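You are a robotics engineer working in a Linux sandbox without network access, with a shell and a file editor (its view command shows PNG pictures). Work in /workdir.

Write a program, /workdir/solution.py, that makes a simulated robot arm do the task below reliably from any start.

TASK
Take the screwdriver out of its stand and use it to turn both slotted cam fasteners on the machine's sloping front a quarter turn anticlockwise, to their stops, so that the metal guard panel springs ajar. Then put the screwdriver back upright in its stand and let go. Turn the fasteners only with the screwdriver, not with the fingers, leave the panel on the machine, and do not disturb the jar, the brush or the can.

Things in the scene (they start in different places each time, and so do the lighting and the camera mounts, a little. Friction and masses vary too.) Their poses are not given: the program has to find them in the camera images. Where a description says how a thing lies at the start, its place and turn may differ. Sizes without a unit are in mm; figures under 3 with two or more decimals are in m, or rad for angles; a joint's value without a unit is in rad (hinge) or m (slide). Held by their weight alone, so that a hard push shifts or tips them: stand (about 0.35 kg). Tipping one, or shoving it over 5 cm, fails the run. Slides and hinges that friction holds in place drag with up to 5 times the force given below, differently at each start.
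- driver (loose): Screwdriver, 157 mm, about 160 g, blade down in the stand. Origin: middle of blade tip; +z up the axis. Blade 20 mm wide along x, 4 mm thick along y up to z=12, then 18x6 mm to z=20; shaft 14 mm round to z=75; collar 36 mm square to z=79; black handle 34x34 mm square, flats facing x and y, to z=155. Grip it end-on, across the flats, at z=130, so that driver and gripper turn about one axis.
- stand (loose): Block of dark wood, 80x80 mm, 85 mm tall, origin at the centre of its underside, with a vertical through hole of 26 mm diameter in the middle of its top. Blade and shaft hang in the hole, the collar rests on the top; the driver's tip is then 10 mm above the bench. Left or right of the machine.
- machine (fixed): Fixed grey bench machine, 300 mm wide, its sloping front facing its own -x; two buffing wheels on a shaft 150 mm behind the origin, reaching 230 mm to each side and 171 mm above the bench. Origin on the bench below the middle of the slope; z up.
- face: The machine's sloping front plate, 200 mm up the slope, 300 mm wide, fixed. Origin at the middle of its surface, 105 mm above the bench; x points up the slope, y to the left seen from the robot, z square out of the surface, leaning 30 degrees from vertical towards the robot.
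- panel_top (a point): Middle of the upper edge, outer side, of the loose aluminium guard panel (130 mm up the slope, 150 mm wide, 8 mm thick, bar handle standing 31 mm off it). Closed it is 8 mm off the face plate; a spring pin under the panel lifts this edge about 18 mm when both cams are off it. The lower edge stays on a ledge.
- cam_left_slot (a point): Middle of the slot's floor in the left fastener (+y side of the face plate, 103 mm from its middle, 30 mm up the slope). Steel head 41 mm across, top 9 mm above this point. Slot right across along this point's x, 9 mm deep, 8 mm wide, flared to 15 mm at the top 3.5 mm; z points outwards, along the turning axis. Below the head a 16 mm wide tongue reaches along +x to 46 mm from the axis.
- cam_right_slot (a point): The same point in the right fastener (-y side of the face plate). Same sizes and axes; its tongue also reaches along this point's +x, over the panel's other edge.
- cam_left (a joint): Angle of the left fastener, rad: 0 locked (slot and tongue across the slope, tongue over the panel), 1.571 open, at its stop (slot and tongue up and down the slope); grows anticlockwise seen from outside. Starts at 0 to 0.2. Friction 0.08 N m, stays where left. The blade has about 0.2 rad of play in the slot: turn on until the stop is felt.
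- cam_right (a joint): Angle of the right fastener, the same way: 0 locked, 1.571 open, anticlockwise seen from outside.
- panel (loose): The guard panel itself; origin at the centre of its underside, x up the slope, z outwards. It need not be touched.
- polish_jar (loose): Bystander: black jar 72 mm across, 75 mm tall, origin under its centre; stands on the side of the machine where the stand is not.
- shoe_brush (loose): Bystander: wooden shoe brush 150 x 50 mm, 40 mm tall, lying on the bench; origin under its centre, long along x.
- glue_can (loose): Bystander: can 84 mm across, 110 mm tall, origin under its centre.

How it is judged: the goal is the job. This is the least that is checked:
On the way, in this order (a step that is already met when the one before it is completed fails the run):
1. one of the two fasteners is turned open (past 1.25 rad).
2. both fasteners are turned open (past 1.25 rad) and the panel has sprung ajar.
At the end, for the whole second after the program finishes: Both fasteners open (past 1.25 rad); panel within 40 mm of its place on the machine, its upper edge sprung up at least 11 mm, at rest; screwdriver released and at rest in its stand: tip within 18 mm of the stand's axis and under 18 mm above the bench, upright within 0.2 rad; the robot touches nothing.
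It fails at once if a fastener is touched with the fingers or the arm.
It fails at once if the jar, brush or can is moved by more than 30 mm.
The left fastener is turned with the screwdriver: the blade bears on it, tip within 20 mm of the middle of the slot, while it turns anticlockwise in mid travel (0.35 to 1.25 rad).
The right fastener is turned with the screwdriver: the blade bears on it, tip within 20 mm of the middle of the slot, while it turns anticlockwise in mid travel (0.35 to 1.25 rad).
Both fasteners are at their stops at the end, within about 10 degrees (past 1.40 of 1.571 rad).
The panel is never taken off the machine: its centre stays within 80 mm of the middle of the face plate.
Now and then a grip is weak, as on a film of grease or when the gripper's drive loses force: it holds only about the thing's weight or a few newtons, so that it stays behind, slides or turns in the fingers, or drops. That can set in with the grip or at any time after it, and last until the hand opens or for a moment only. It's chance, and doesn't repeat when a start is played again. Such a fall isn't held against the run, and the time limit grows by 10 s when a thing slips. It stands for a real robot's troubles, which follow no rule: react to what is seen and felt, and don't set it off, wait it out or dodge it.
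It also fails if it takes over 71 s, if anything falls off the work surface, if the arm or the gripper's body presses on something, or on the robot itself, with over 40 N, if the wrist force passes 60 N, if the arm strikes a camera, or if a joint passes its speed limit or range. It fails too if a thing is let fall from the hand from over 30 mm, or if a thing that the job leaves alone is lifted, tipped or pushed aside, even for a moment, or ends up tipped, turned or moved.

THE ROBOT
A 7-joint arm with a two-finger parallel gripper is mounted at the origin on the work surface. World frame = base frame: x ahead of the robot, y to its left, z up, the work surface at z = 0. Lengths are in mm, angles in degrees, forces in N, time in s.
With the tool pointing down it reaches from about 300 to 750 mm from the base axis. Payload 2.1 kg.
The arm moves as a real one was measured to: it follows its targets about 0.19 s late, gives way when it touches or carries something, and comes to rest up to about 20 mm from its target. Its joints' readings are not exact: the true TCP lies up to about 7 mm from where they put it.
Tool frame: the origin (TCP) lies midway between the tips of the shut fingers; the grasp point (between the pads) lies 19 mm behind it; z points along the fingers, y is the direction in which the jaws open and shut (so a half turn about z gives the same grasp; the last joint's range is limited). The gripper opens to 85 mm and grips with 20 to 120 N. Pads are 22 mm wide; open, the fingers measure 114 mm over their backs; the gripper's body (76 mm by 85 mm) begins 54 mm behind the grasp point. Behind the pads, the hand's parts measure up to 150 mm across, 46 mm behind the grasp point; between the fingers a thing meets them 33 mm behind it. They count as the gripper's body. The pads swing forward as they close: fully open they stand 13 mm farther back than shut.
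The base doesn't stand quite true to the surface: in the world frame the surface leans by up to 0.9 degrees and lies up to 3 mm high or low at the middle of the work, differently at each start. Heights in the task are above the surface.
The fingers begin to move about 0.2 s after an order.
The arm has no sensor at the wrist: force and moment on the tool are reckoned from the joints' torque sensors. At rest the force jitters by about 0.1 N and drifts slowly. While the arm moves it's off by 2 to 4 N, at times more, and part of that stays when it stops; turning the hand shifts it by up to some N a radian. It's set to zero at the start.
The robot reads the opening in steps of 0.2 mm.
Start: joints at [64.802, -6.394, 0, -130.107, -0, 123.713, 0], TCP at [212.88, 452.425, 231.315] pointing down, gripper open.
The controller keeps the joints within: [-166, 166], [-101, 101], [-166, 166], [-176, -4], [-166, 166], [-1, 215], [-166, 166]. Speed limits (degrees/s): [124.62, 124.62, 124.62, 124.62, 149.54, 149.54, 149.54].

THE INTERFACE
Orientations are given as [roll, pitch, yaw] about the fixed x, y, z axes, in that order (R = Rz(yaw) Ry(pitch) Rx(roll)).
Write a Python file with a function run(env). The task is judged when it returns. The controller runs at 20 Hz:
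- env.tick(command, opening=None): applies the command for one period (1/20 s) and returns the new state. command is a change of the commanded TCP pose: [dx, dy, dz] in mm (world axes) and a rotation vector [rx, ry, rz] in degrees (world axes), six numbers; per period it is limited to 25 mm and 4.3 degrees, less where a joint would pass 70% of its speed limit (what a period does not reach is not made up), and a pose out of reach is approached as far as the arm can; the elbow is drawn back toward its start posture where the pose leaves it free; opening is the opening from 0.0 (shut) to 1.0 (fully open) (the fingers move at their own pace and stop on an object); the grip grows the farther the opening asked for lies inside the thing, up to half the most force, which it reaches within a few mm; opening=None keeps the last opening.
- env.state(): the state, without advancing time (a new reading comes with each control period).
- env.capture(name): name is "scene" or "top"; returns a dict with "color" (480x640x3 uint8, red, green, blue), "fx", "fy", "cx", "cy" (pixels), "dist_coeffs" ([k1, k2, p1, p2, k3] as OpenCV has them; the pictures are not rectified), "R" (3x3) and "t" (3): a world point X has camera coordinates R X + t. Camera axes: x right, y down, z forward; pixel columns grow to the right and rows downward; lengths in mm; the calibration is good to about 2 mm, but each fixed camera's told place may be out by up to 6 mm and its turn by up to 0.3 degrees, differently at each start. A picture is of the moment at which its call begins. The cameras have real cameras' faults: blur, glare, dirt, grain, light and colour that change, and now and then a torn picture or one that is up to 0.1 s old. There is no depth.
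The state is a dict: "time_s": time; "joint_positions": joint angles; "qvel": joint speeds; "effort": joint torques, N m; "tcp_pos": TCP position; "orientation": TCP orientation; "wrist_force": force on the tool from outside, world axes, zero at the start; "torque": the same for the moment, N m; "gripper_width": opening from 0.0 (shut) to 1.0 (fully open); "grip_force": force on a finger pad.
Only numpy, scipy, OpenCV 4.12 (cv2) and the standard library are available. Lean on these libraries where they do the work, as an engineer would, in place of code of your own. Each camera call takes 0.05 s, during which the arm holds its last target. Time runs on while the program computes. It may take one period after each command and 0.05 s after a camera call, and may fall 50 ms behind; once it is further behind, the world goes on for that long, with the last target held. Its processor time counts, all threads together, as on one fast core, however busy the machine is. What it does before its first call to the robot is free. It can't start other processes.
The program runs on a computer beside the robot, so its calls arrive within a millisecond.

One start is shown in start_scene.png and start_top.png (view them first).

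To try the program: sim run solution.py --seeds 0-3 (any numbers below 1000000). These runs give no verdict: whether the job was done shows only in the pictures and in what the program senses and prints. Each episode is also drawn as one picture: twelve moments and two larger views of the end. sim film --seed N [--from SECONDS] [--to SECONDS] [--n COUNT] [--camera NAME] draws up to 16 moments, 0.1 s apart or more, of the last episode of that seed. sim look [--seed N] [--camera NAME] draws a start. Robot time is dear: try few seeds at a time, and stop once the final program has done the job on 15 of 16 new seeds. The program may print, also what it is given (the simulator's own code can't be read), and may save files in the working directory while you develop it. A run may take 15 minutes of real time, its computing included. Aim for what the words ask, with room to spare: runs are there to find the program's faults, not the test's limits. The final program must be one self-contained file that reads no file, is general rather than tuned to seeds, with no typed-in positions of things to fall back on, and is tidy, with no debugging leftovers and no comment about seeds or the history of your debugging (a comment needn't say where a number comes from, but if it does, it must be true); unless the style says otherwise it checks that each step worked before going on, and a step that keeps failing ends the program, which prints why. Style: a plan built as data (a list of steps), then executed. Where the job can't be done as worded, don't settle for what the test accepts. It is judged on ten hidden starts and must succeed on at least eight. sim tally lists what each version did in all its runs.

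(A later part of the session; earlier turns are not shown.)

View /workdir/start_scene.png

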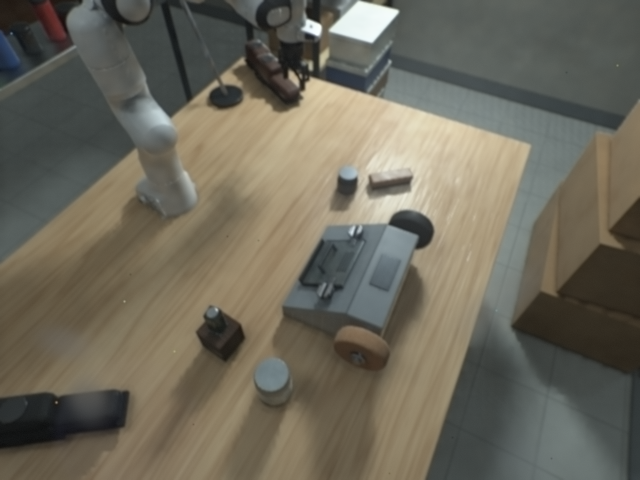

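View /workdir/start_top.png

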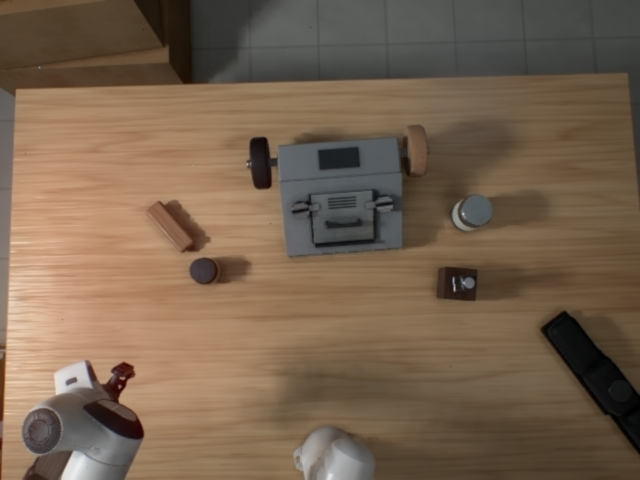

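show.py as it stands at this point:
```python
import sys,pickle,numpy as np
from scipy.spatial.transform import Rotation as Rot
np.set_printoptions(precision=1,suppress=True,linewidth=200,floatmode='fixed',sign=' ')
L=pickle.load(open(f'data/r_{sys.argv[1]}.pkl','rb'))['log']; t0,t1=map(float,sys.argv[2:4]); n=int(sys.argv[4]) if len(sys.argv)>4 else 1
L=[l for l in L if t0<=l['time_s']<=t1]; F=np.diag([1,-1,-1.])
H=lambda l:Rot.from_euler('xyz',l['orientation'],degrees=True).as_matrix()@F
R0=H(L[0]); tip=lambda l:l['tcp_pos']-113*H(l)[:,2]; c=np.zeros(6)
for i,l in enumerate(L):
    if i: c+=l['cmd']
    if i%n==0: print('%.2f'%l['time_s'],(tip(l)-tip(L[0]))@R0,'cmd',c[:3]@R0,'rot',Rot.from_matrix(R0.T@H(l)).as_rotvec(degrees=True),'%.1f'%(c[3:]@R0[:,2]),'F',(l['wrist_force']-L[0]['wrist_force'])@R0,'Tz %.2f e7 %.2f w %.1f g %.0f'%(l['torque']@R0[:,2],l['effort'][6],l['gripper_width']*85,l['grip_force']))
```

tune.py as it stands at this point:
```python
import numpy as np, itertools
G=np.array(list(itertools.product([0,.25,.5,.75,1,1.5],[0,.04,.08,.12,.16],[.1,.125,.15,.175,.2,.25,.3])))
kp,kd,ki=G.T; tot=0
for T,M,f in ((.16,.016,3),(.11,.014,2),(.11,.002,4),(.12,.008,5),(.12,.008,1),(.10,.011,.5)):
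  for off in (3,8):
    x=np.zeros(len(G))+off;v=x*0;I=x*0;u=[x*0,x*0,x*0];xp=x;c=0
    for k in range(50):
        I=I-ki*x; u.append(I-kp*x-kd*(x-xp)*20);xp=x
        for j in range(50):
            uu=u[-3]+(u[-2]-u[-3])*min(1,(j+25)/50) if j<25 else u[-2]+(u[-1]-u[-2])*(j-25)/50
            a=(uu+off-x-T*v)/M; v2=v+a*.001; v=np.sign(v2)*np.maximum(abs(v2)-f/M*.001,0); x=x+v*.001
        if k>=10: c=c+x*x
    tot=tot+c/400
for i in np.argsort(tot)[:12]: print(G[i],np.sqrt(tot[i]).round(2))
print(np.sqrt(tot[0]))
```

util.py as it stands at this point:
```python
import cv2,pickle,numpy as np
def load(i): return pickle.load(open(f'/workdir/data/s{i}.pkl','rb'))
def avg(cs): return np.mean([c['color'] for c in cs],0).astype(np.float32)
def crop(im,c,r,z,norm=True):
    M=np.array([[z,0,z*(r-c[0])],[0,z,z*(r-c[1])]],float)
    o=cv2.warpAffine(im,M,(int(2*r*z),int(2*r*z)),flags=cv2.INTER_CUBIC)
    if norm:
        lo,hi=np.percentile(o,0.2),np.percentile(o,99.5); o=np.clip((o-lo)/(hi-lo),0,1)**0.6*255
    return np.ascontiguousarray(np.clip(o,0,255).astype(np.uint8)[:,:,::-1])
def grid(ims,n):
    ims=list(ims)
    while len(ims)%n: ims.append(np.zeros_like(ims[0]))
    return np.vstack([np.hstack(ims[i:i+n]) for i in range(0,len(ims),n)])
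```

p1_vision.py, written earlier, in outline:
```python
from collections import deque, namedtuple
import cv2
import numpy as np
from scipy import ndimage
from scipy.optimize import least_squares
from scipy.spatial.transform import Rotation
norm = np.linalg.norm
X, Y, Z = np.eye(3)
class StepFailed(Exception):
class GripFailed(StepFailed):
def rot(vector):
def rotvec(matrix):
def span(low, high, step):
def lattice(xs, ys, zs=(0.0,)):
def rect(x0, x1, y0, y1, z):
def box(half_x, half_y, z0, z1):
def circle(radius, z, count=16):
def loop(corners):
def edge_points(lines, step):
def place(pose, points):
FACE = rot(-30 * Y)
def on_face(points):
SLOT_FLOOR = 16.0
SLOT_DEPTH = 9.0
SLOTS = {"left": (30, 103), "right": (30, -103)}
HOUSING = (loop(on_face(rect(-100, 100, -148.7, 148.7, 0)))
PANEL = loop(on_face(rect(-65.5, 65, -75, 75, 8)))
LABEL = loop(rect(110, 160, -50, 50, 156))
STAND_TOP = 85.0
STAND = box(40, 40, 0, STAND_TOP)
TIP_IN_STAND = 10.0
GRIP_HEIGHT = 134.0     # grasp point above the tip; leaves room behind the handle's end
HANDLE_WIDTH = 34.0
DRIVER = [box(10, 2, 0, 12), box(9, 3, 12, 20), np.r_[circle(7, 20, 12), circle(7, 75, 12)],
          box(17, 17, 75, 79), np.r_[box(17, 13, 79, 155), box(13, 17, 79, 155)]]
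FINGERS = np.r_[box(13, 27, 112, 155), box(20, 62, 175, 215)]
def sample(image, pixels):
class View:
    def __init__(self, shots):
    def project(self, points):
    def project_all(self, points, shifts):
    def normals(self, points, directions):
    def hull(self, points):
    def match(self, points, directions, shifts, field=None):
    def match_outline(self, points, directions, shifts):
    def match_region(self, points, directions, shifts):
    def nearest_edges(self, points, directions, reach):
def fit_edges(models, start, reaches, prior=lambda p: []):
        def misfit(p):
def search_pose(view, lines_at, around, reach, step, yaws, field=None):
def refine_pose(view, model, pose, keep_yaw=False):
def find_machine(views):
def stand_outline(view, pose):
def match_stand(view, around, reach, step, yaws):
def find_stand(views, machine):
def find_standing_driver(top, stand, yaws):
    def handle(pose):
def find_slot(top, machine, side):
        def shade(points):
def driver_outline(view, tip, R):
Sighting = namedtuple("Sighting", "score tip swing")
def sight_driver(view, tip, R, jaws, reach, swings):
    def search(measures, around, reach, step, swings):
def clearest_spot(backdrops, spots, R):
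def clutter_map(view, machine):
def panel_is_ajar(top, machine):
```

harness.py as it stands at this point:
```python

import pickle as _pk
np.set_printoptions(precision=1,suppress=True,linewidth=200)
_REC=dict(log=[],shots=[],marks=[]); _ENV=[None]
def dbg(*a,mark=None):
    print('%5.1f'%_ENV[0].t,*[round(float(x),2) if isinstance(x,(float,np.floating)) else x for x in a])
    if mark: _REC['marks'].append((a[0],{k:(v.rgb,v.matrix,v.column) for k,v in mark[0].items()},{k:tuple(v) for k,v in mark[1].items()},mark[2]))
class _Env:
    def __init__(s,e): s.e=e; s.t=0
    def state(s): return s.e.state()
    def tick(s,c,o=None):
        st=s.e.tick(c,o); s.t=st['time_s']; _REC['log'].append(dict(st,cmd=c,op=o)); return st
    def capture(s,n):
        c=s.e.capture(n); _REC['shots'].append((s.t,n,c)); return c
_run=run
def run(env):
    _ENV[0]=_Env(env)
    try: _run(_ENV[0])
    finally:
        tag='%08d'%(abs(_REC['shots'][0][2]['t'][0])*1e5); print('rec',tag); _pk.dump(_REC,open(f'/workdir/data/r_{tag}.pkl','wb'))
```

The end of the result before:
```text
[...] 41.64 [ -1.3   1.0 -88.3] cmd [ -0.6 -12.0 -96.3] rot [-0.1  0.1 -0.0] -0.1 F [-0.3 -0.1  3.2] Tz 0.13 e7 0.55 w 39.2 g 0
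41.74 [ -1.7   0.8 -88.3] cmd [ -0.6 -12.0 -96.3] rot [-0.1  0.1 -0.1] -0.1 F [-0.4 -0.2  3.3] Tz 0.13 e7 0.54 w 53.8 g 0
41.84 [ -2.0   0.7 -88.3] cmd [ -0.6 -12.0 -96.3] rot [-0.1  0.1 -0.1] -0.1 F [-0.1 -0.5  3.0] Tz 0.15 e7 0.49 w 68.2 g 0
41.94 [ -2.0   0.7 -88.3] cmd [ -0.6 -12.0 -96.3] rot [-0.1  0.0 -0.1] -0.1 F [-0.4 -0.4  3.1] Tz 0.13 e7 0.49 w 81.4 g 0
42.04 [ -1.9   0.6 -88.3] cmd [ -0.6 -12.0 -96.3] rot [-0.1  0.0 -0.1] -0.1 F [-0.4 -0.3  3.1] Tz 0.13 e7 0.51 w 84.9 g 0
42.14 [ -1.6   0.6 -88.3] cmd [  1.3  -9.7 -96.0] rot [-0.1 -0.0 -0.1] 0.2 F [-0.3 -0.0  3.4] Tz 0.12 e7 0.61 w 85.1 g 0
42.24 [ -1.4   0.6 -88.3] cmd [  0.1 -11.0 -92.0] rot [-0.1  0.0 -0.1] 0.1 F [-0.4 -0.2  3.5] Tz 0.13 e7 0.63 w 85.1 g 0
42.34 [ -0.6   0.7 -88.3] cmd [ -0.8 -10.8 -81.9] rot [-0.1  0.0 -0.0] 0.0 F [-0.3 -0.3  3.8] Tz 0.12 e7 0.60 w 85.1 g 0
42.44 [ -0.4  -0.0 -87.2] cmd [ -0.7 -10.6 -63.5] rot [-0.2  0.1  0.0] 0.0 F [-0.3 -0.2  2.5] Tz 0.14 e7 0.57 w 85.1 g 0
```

```bash
cd /workdir; python3 show.py 00913293 12.3 16.9 2
cat > tune.py <<'E'
import numpy as np, itertools
G=np.array(list(itertools.product([0,.15,.3,.45,.7],[0,.4,.8,1.2,1.8],[.1,.125,.15,.175,.2,.25])))
kp,kd,ki=G.T; tot=0
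for T,M,f,dl in ((.13,.009,2,.11),(.06,.003,1,.135),(.05,.001,4,.135),(.10,.005,3,.125),(.08,.005,.5,.125),(.07,.004,.3,.14)):
  for off in (3,8):
    x=np.zeros(len(G))+off;v=x*0;I=x*0;u=[x*0]*5;c=0;xp=x
    for k in range(50):
        I=I-ki*x; u.append(I-kp*x-kd*(x-xp));xp=x
        for j in range(50):
            s=j/50-dl/.05+.5; i=int(np.floor(s)); uu=u[-2+i]+(u[-1+i]-u[-2+i])*(s-i) if i<0 else u[-1]
            uu=u[-1+i-0]*(1-(s-i))+u[min(i,-1)]*(s-i)
            a=(uu+off-x-T*v)/M; v2=v+a*.001; v=np.sign(v2)*np.maximum(abs(v2)-f/M*.001,0); x=x+v*.001
        if k>=10: c=c+x*x
    tot=tot+c/480
for i in np.argsort(tot)[:10]: print(G[i],np.sqrt(tot[i]).round(2))
print(np.sqrt(tot[(G==[.7,1.8,.2]).all(1)]))
E
python3 tune.py
cat > marks.py <<'E'
import sys; from util import *; from p1_vision import *
ims=[]
for tag in sys.argv[1:]:
  for name,views,fits,R in pickle.load(open(f'data/r_{tag}.pkl','rb'))['marks']:
    for k,(rgb,M,c) in views.items():
        v=View.__new__(View); v.matrix,v.column=M,c; sc,tip,sw=fits[k]; RR=rot(R[:,1]*sw)@R
        cc=v.project(tip+30*R[:,2]); im=crop(rgb,cc,32,4)
        for P in driver_outline(v,tip,RR)[0][::2]: cv2.circle(im,tuple(((v.project(tip+RR@P)-cc+32)*4).round().astype(int)),1,(0,255,0),-1)
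        cv2.putText(im,'%s %.2f'%(tag[:5],sc),(2,14),0,.5,(255,0,0)); ims.append(im)
cv2.imwrite('z.png',grid(ims,5))
E
python3 marks.py 00913293 01257073 00600986
```

View /workdir/z.png

```text
12.32 [ 0.0  0.0  0.0] cmd [ 0.0  0.0  0.0] rot [ 0.0  0.0  0.0] 0.0 F [ 0.0  0.0  0.0] Tz -0.21 e7 -0.58 w 33.2 g 60
12.42 [-0.5  0.0  0.1] cmd [ 0.9 -0.4  0.0] rot [-0.0  0.0  0.0] 0.0 F [ 0.1  0.1  0.4] Tz -0.20 e7 -0.66 w 33.2 g 60
12.52 [-1.2 -0.1  0.1] cmd [ 1.7 -1.6 -2.1] rot [-0.0  0.0  0.1] -0.0 F [-0.4 -0.2  0.2] Tz -0.21 e7 -0.67 w 33.2 g 60
12.62 [-0.6 -0.3 -0.1] cmd [ 0.8 -2.8 -4.2] rot [-0.1  0.0  0.1] -0.0 F [-0.4 -0.0 -0.2] Tz -0.20 e7 -0.67 w 33.2 g 60
12.72 [ 0.4 -1.3 -1.1] cmd [-0.9 -3.7 -6.4] rot [-0.2 -0.1  0.0] 0.0 F [ 0.2 -0.4  0.2] Tz -0.22 e7 -0.71 w 33.2 g 60
12.82 [ 0.4 -3.2 -2.7] cmd [-1.1 -4.2 -9.0] rot [-0.4 -0.2  0.1] -0.0 F [-0.4 -0.4  1.1] Tz -0.22 e7 -0.63 w 33.2 g 60
12.92 [-0.3 -5.5 -4.7] cmd [ -0.7  -4.4 -12.0] rot [-0.7 -0.2  0.2] -0.1 F [-0.7 -0.5  0.4] Tz -0.22 e7 -0.47 w 33.2 g 60
13.02 [-0.6 -5.7 -6.9] cmd [ -1.2  -5.8 -14.3] rot [-0.7 -0.2  0.2] -0.2 F [-0.7 -0.5  0.3] Tz -0.23 e7 -0.51 w 33.2 g 60
13.12 [-0.6 -4.4 -9.3] cmd [ -2.0  -9.2 -15.4] rot [-0.5 -0.2  0.1] -0.2 F [-0.5 -0.3  0.6] Tz -0.23 e7 -0.51 w 33.2 g 60
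13.22 [ -0.6  -5.5 -12.1] cmd [ -3.0 -10.4 -17.6] rot [-0.5 -0.2  0.2] -0.2 F [-0.3  0.1  0.3] Tz -0.21 e7 -0.53 w 33.2 g 60
13.32 [ -1.4  -7.4 -14.4] cmd [ -3.3 -10.2 -20.6] rot [-0.5 -0.1  0.2] -0.3 F [-0.6 -0.5  0.3] Tz -0.24 e7 -0.43 w 33.2 g 60
13.42 [ -2.4  -7.9 -16.4] cmd [ -2.6 -11.9 -22.6] rot [-0.3 -0.0  0.3] -0.5 F [-0.7 -0.3 -0.2] Tz -0.22 e7 -0.26 w 33.2 g 60
13.52 [ -2.5  -6.9 -17.2] cmd [ -3.3 -12.1 -23.8] rot [-0.0 -0.0  0.4] -0.3 F [-1.1 -0.3  5.3] Tz -0.21 e7 -0.17 w 33.2 g 60
13.62 [ -2.5  -6.5 -17.2] cmd [ -3.3 -12.1 -23.8] rot [ 0.1 -0.1  0.4] -0.3 F [-1.0 -0.9  6.4] Tz -0.21 e7 -0.28 w 33.2 g 60
13.72 [ -2.6  -6.5 -17.2] cmd [ -3.3 -12.1 -23.8] rot [ 0.1 -0.1  0.5] -0.3 F [-0.9 -0.8  6.7] Tz -0.20 e7 -0.23 w 33.2 g 60
13.82 [ -2.6  -6.5 -17.2] cmd [ -3.3 -12.1 -23.8] rot [ 0.1 -0.1  0.4] 0.7 F [-0.8 -0.7  7.2] Tz -0.21 e7 -0.31 w 33.2 g 60
13.92 [ -2.7  -6.5 -17.2] cmd [ -3.3 -12.1 -23.8] rot [ 0.1 -0.1  0.5] 3.5 F [-0.8 -0.5  6.8] Tz -0.22 e7 -0.75 w 33.2 g 60
14.02 [ -2.7  -6.3 -17.2] cmd [ -3.3 -12.1 -23.8] rot [ 0.1 -0.1  1.8] 7.9 F [-1.0  0.5  5.3] Tz -0.21 e7 -0.70 w 33.2 g 60
14.12 [ -2.8  -6.2 -17.1] cmd [ -3.3 -12.1 -23.8] rot [ 0.1 -0.1  4.7] 13.9 F [-1.8 -0.0  4.5] Tz -0.25 e7 -0.75 w 33.2 g 60
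14.22 [ -2.2  -6.6 -17.3] cmd [ -3.3 -12.1 -23.8] rot [ 0.1 -0.2  9.2] 19.9 F [-1.9 -1.9 13.6] Tz -0.25 e7 -0.72 w 33.2 g 61
14.32 [ -1.8  -7.9 -17.3] cmd [ -3.3 -12.1 -23.8] rot [ 0.1 -0.3 14.6] 25.9 F [-0.8 -4.0 13.4] Tz -0.32 e7 -0.75 w 33.4 g 62
14.42 [ -1.3  -8.8 -17.3] cmd [ -3.3 -12.1 -23.8] rot [ 0.1 -0.3 20.2] 31.9 F [ 1.3 -2.9 12.8] Tz -0.36 e7 -0.84 w 33.4 g 62
14.52 [ -0.9  -9.3 -17.3] cmd [ -3.3 -12.1 -23.8] rot [ 0.1 -0.3 26.0] 37.9 F [-0.8 -4.2 14.5] Tz -0.38 e7 -0.82 w 33.4 g 62
14.62 [ -0.6  -9.9 -17.3] cmd [ -3.3 -12.1 -23.8] rot [ 0.2 -0.3 32.0] 43.9 F [ 0.1 -5.7 15.1] Tz -0.43 e7 -0.89 w 33.4 g 62
14.72 [ -0.0 -10.5 -17.4] cmd [ -3.3 -12.1 -23.8] rot [ 0.2 -0.3 37.9] 49.8 F [-0.8 -6.2 16.2] Tz -0.41 e7 -0.78 w 33.4 g 62
14.82 [  0.5 -10.9 -17.4] cmd [ -3.3 -12.1 -23.8] rot [ 0.3 -0.3 43.8] 55.8 F [ 1.1 -5.9 16.1] Tz -0.40 e7 -0.92 w 33.4 g 62
14.92 [  1.1 -11.3 -17.4] cmd [ -3.3 -12.1 -23.8] rot [ 0.3 -0.4 49.8] 61.8 F [ 1.1 -5.8 16.7] Tz -0.37 e7 -0.87 w 33.4 g 62
15.02 [  1.7 -11.6 -17.4] cmd [ -3.3 -12.1 -23.8] rot [ 0.4 -0.4 55.7] 67.8 F [ 1.6 -6.7 17.1] Tz -0.39 e7 -0.83 w 33.4 g 62
15.12 [  2.3 -11.9 -17.4] cmd [ -3.3 -12.1 -23.8] rot [ 0.4 -0.4 61.7] 73.8 F [ 3.0 -5.6 16.6] Tz -0.39 e7 -0.93 w 33.4 g 62
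15.22 [  3.0 -12.3 -17.4] cmd [ -3.3 -12.1 -23.8] rot [ 0.4 -0.4 67.7] 79.0 F [ 3.0 -4.0 17.2] Tz -0.33 e7 -0.82 w 33.4 g 62
15.32 [  3.6 -12.5 -17.5] cmd [ -3.3 -12.1 -23.8] rot [ 0.4 -0.4 73.3] 83.0 F [ 1.8 -4.3 17.8] Tz -0.25 e7 -0.67 w 33.4 g 62
15.42 [  4.2 -12.6 -17.4] cmd [ -3.3 -12.1 -23.8] rot [ 0.4 -0.5 78.0] 86.2 F [ 3.4 -3.5 16.4] Tz -0.28 e7 -0.72 w 33.4 g 62
15.52 [  4.7 -12.5 -17.5] cmd [ -3.3 -12.1 -23.8] rot [ 0.4 -0.5 81.9] 88.7 F [ 3.3 -2.8 14.7] Tz -0.26 e7 -0.60 w 33.2 g 61
15.62 [  5.1 -12.5 -17.5] cmd [ -3.3 -12.1 -23.8] rot [ 0.4 -0.5 85.0] 91.2 F [ 2.9 -2.1 15.5] Tz -0.23 e7 -0.72 w 33.2 g 61
15.72 [  5.4 -12.5 -17.5] cmd [ -3.3 -12.1 -23.8] rot [ 0.4 -0.6 87.7] 93.7 F [ 3.2 -0.8 14.0] Tz -0.23 e7 -0.72 w 33.2 g 61
15.82 [  5.7 -12.5 -17.5] cmd [ -3.3 -12.1 -23.8] rot [ 0.4 -0.6 90.3] 96.2 F [  4.0   0.5  14.6] Tz -0.25 e7 -0.72 w 33.2 g 61
15.92 [  6.0 -12.5 -17.5] cmd [ -3.3 -12.1 -23.8] rot [ 0.4 -0.6 92.9] 98.7 F [  3.8   0.1  14.5] Tz -0.25 e7 -0.71 w 33.2 g 61
16.02 [  6.3 -12.4 -17.5] cmd [ -3.3 -12.1 -23.8] rot [ 0.3 -0.6 95.4] 101.2 F [ 4.0 -0.2 14.3] Tz -0.25 e7 -0.63 w 33.2 g 61
16.12 [  6.5 -12.4 -17.5] cmd [ -3.3 -12.1 -23.8] rot [ 0.3 -0.6 97.8] 103.7 F [ 4.4 -0.5 14.1] Tz -0.33 e7 -0.73 w 33.2 g 62
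16.22 [  6.9 -12.4 -17.5] cmd [ -3.3 -12.1 -23.8] rot [  0.3  -0.7 100.1] 106.2 F [ 3.9 -0.2 14.3] Tz -0.55 e7 -1.00 w 33.4 g 62
16.32 [  7.2 -12.4 -17.5] cmd [ -3.3 -12.1 -23.8] rot [  0.3  -0.7 102.1] 108.7 F [  3.7   0.2  14.0] Tz -0.82 e7 -1.28 w 33.4 g 63
16.42 [  7.4 -12.4 -17.5] cmd [ -3.3 -12.1 -23.8] rot [  0.3  -0.7 104.1] 111.2 F [  3.7   0.2  14.2] Tz -1.10 e7 -1.38 w 33.4 g 65
16.52 [  7.7 -12.3 -17.5] cmd [  2.2 -13.4 -20.6] rot [  0.3  -0.7 105.9] 108.3 F [ 3.1 -0.1 13.9] Tz -1.35 e7 -1.75 w 33.4 g 66
16.62 [  8.1 -12.2 -17.4] cmd [  7.3 -14.6 -17.7] rot [  0.3  -0.7 106.5] 103.5 F [ 0.4 -0.9 10.0] Tz -1.10 e7 -0.38 w 33.4 g 65
16.72 [  8.3 -12.7 -17.4] cmd [  7.3 -14.6 -17.7] rot [  0.4  -0.4 104.7] 102.1 F [-0.6  0.0  6.9] Tz -0.77 e7 -0.30 w 33.2 g 63
16.82 [  8.1 -12.8 -17.3] cmd [  7.2 -14.6 -17.7] rot [  0.4  -0.3 103.4] 100.6 F [-1.0 -0.3  4.4] Tz -0.62 e7 -0.10 w 33.2 g 62
[0.3 0.4 0.2] 0.19
[0.45 0.8  0.2 ] 0.2
[0.45 1.2  0.2 ] 0.2
[0.45 0.8  0.25] 0.2
[0.45 0.4  0.2 ] 0.21
[0.3 0.8 0.2] 0.23
[0.3 0.  0.2] 0.23
[0.45 0.4  0.25] 0.25
[0.3   0.4   0.175] 0.25
[0.3   0.    0.175] 0.25
[19.25752487]
```

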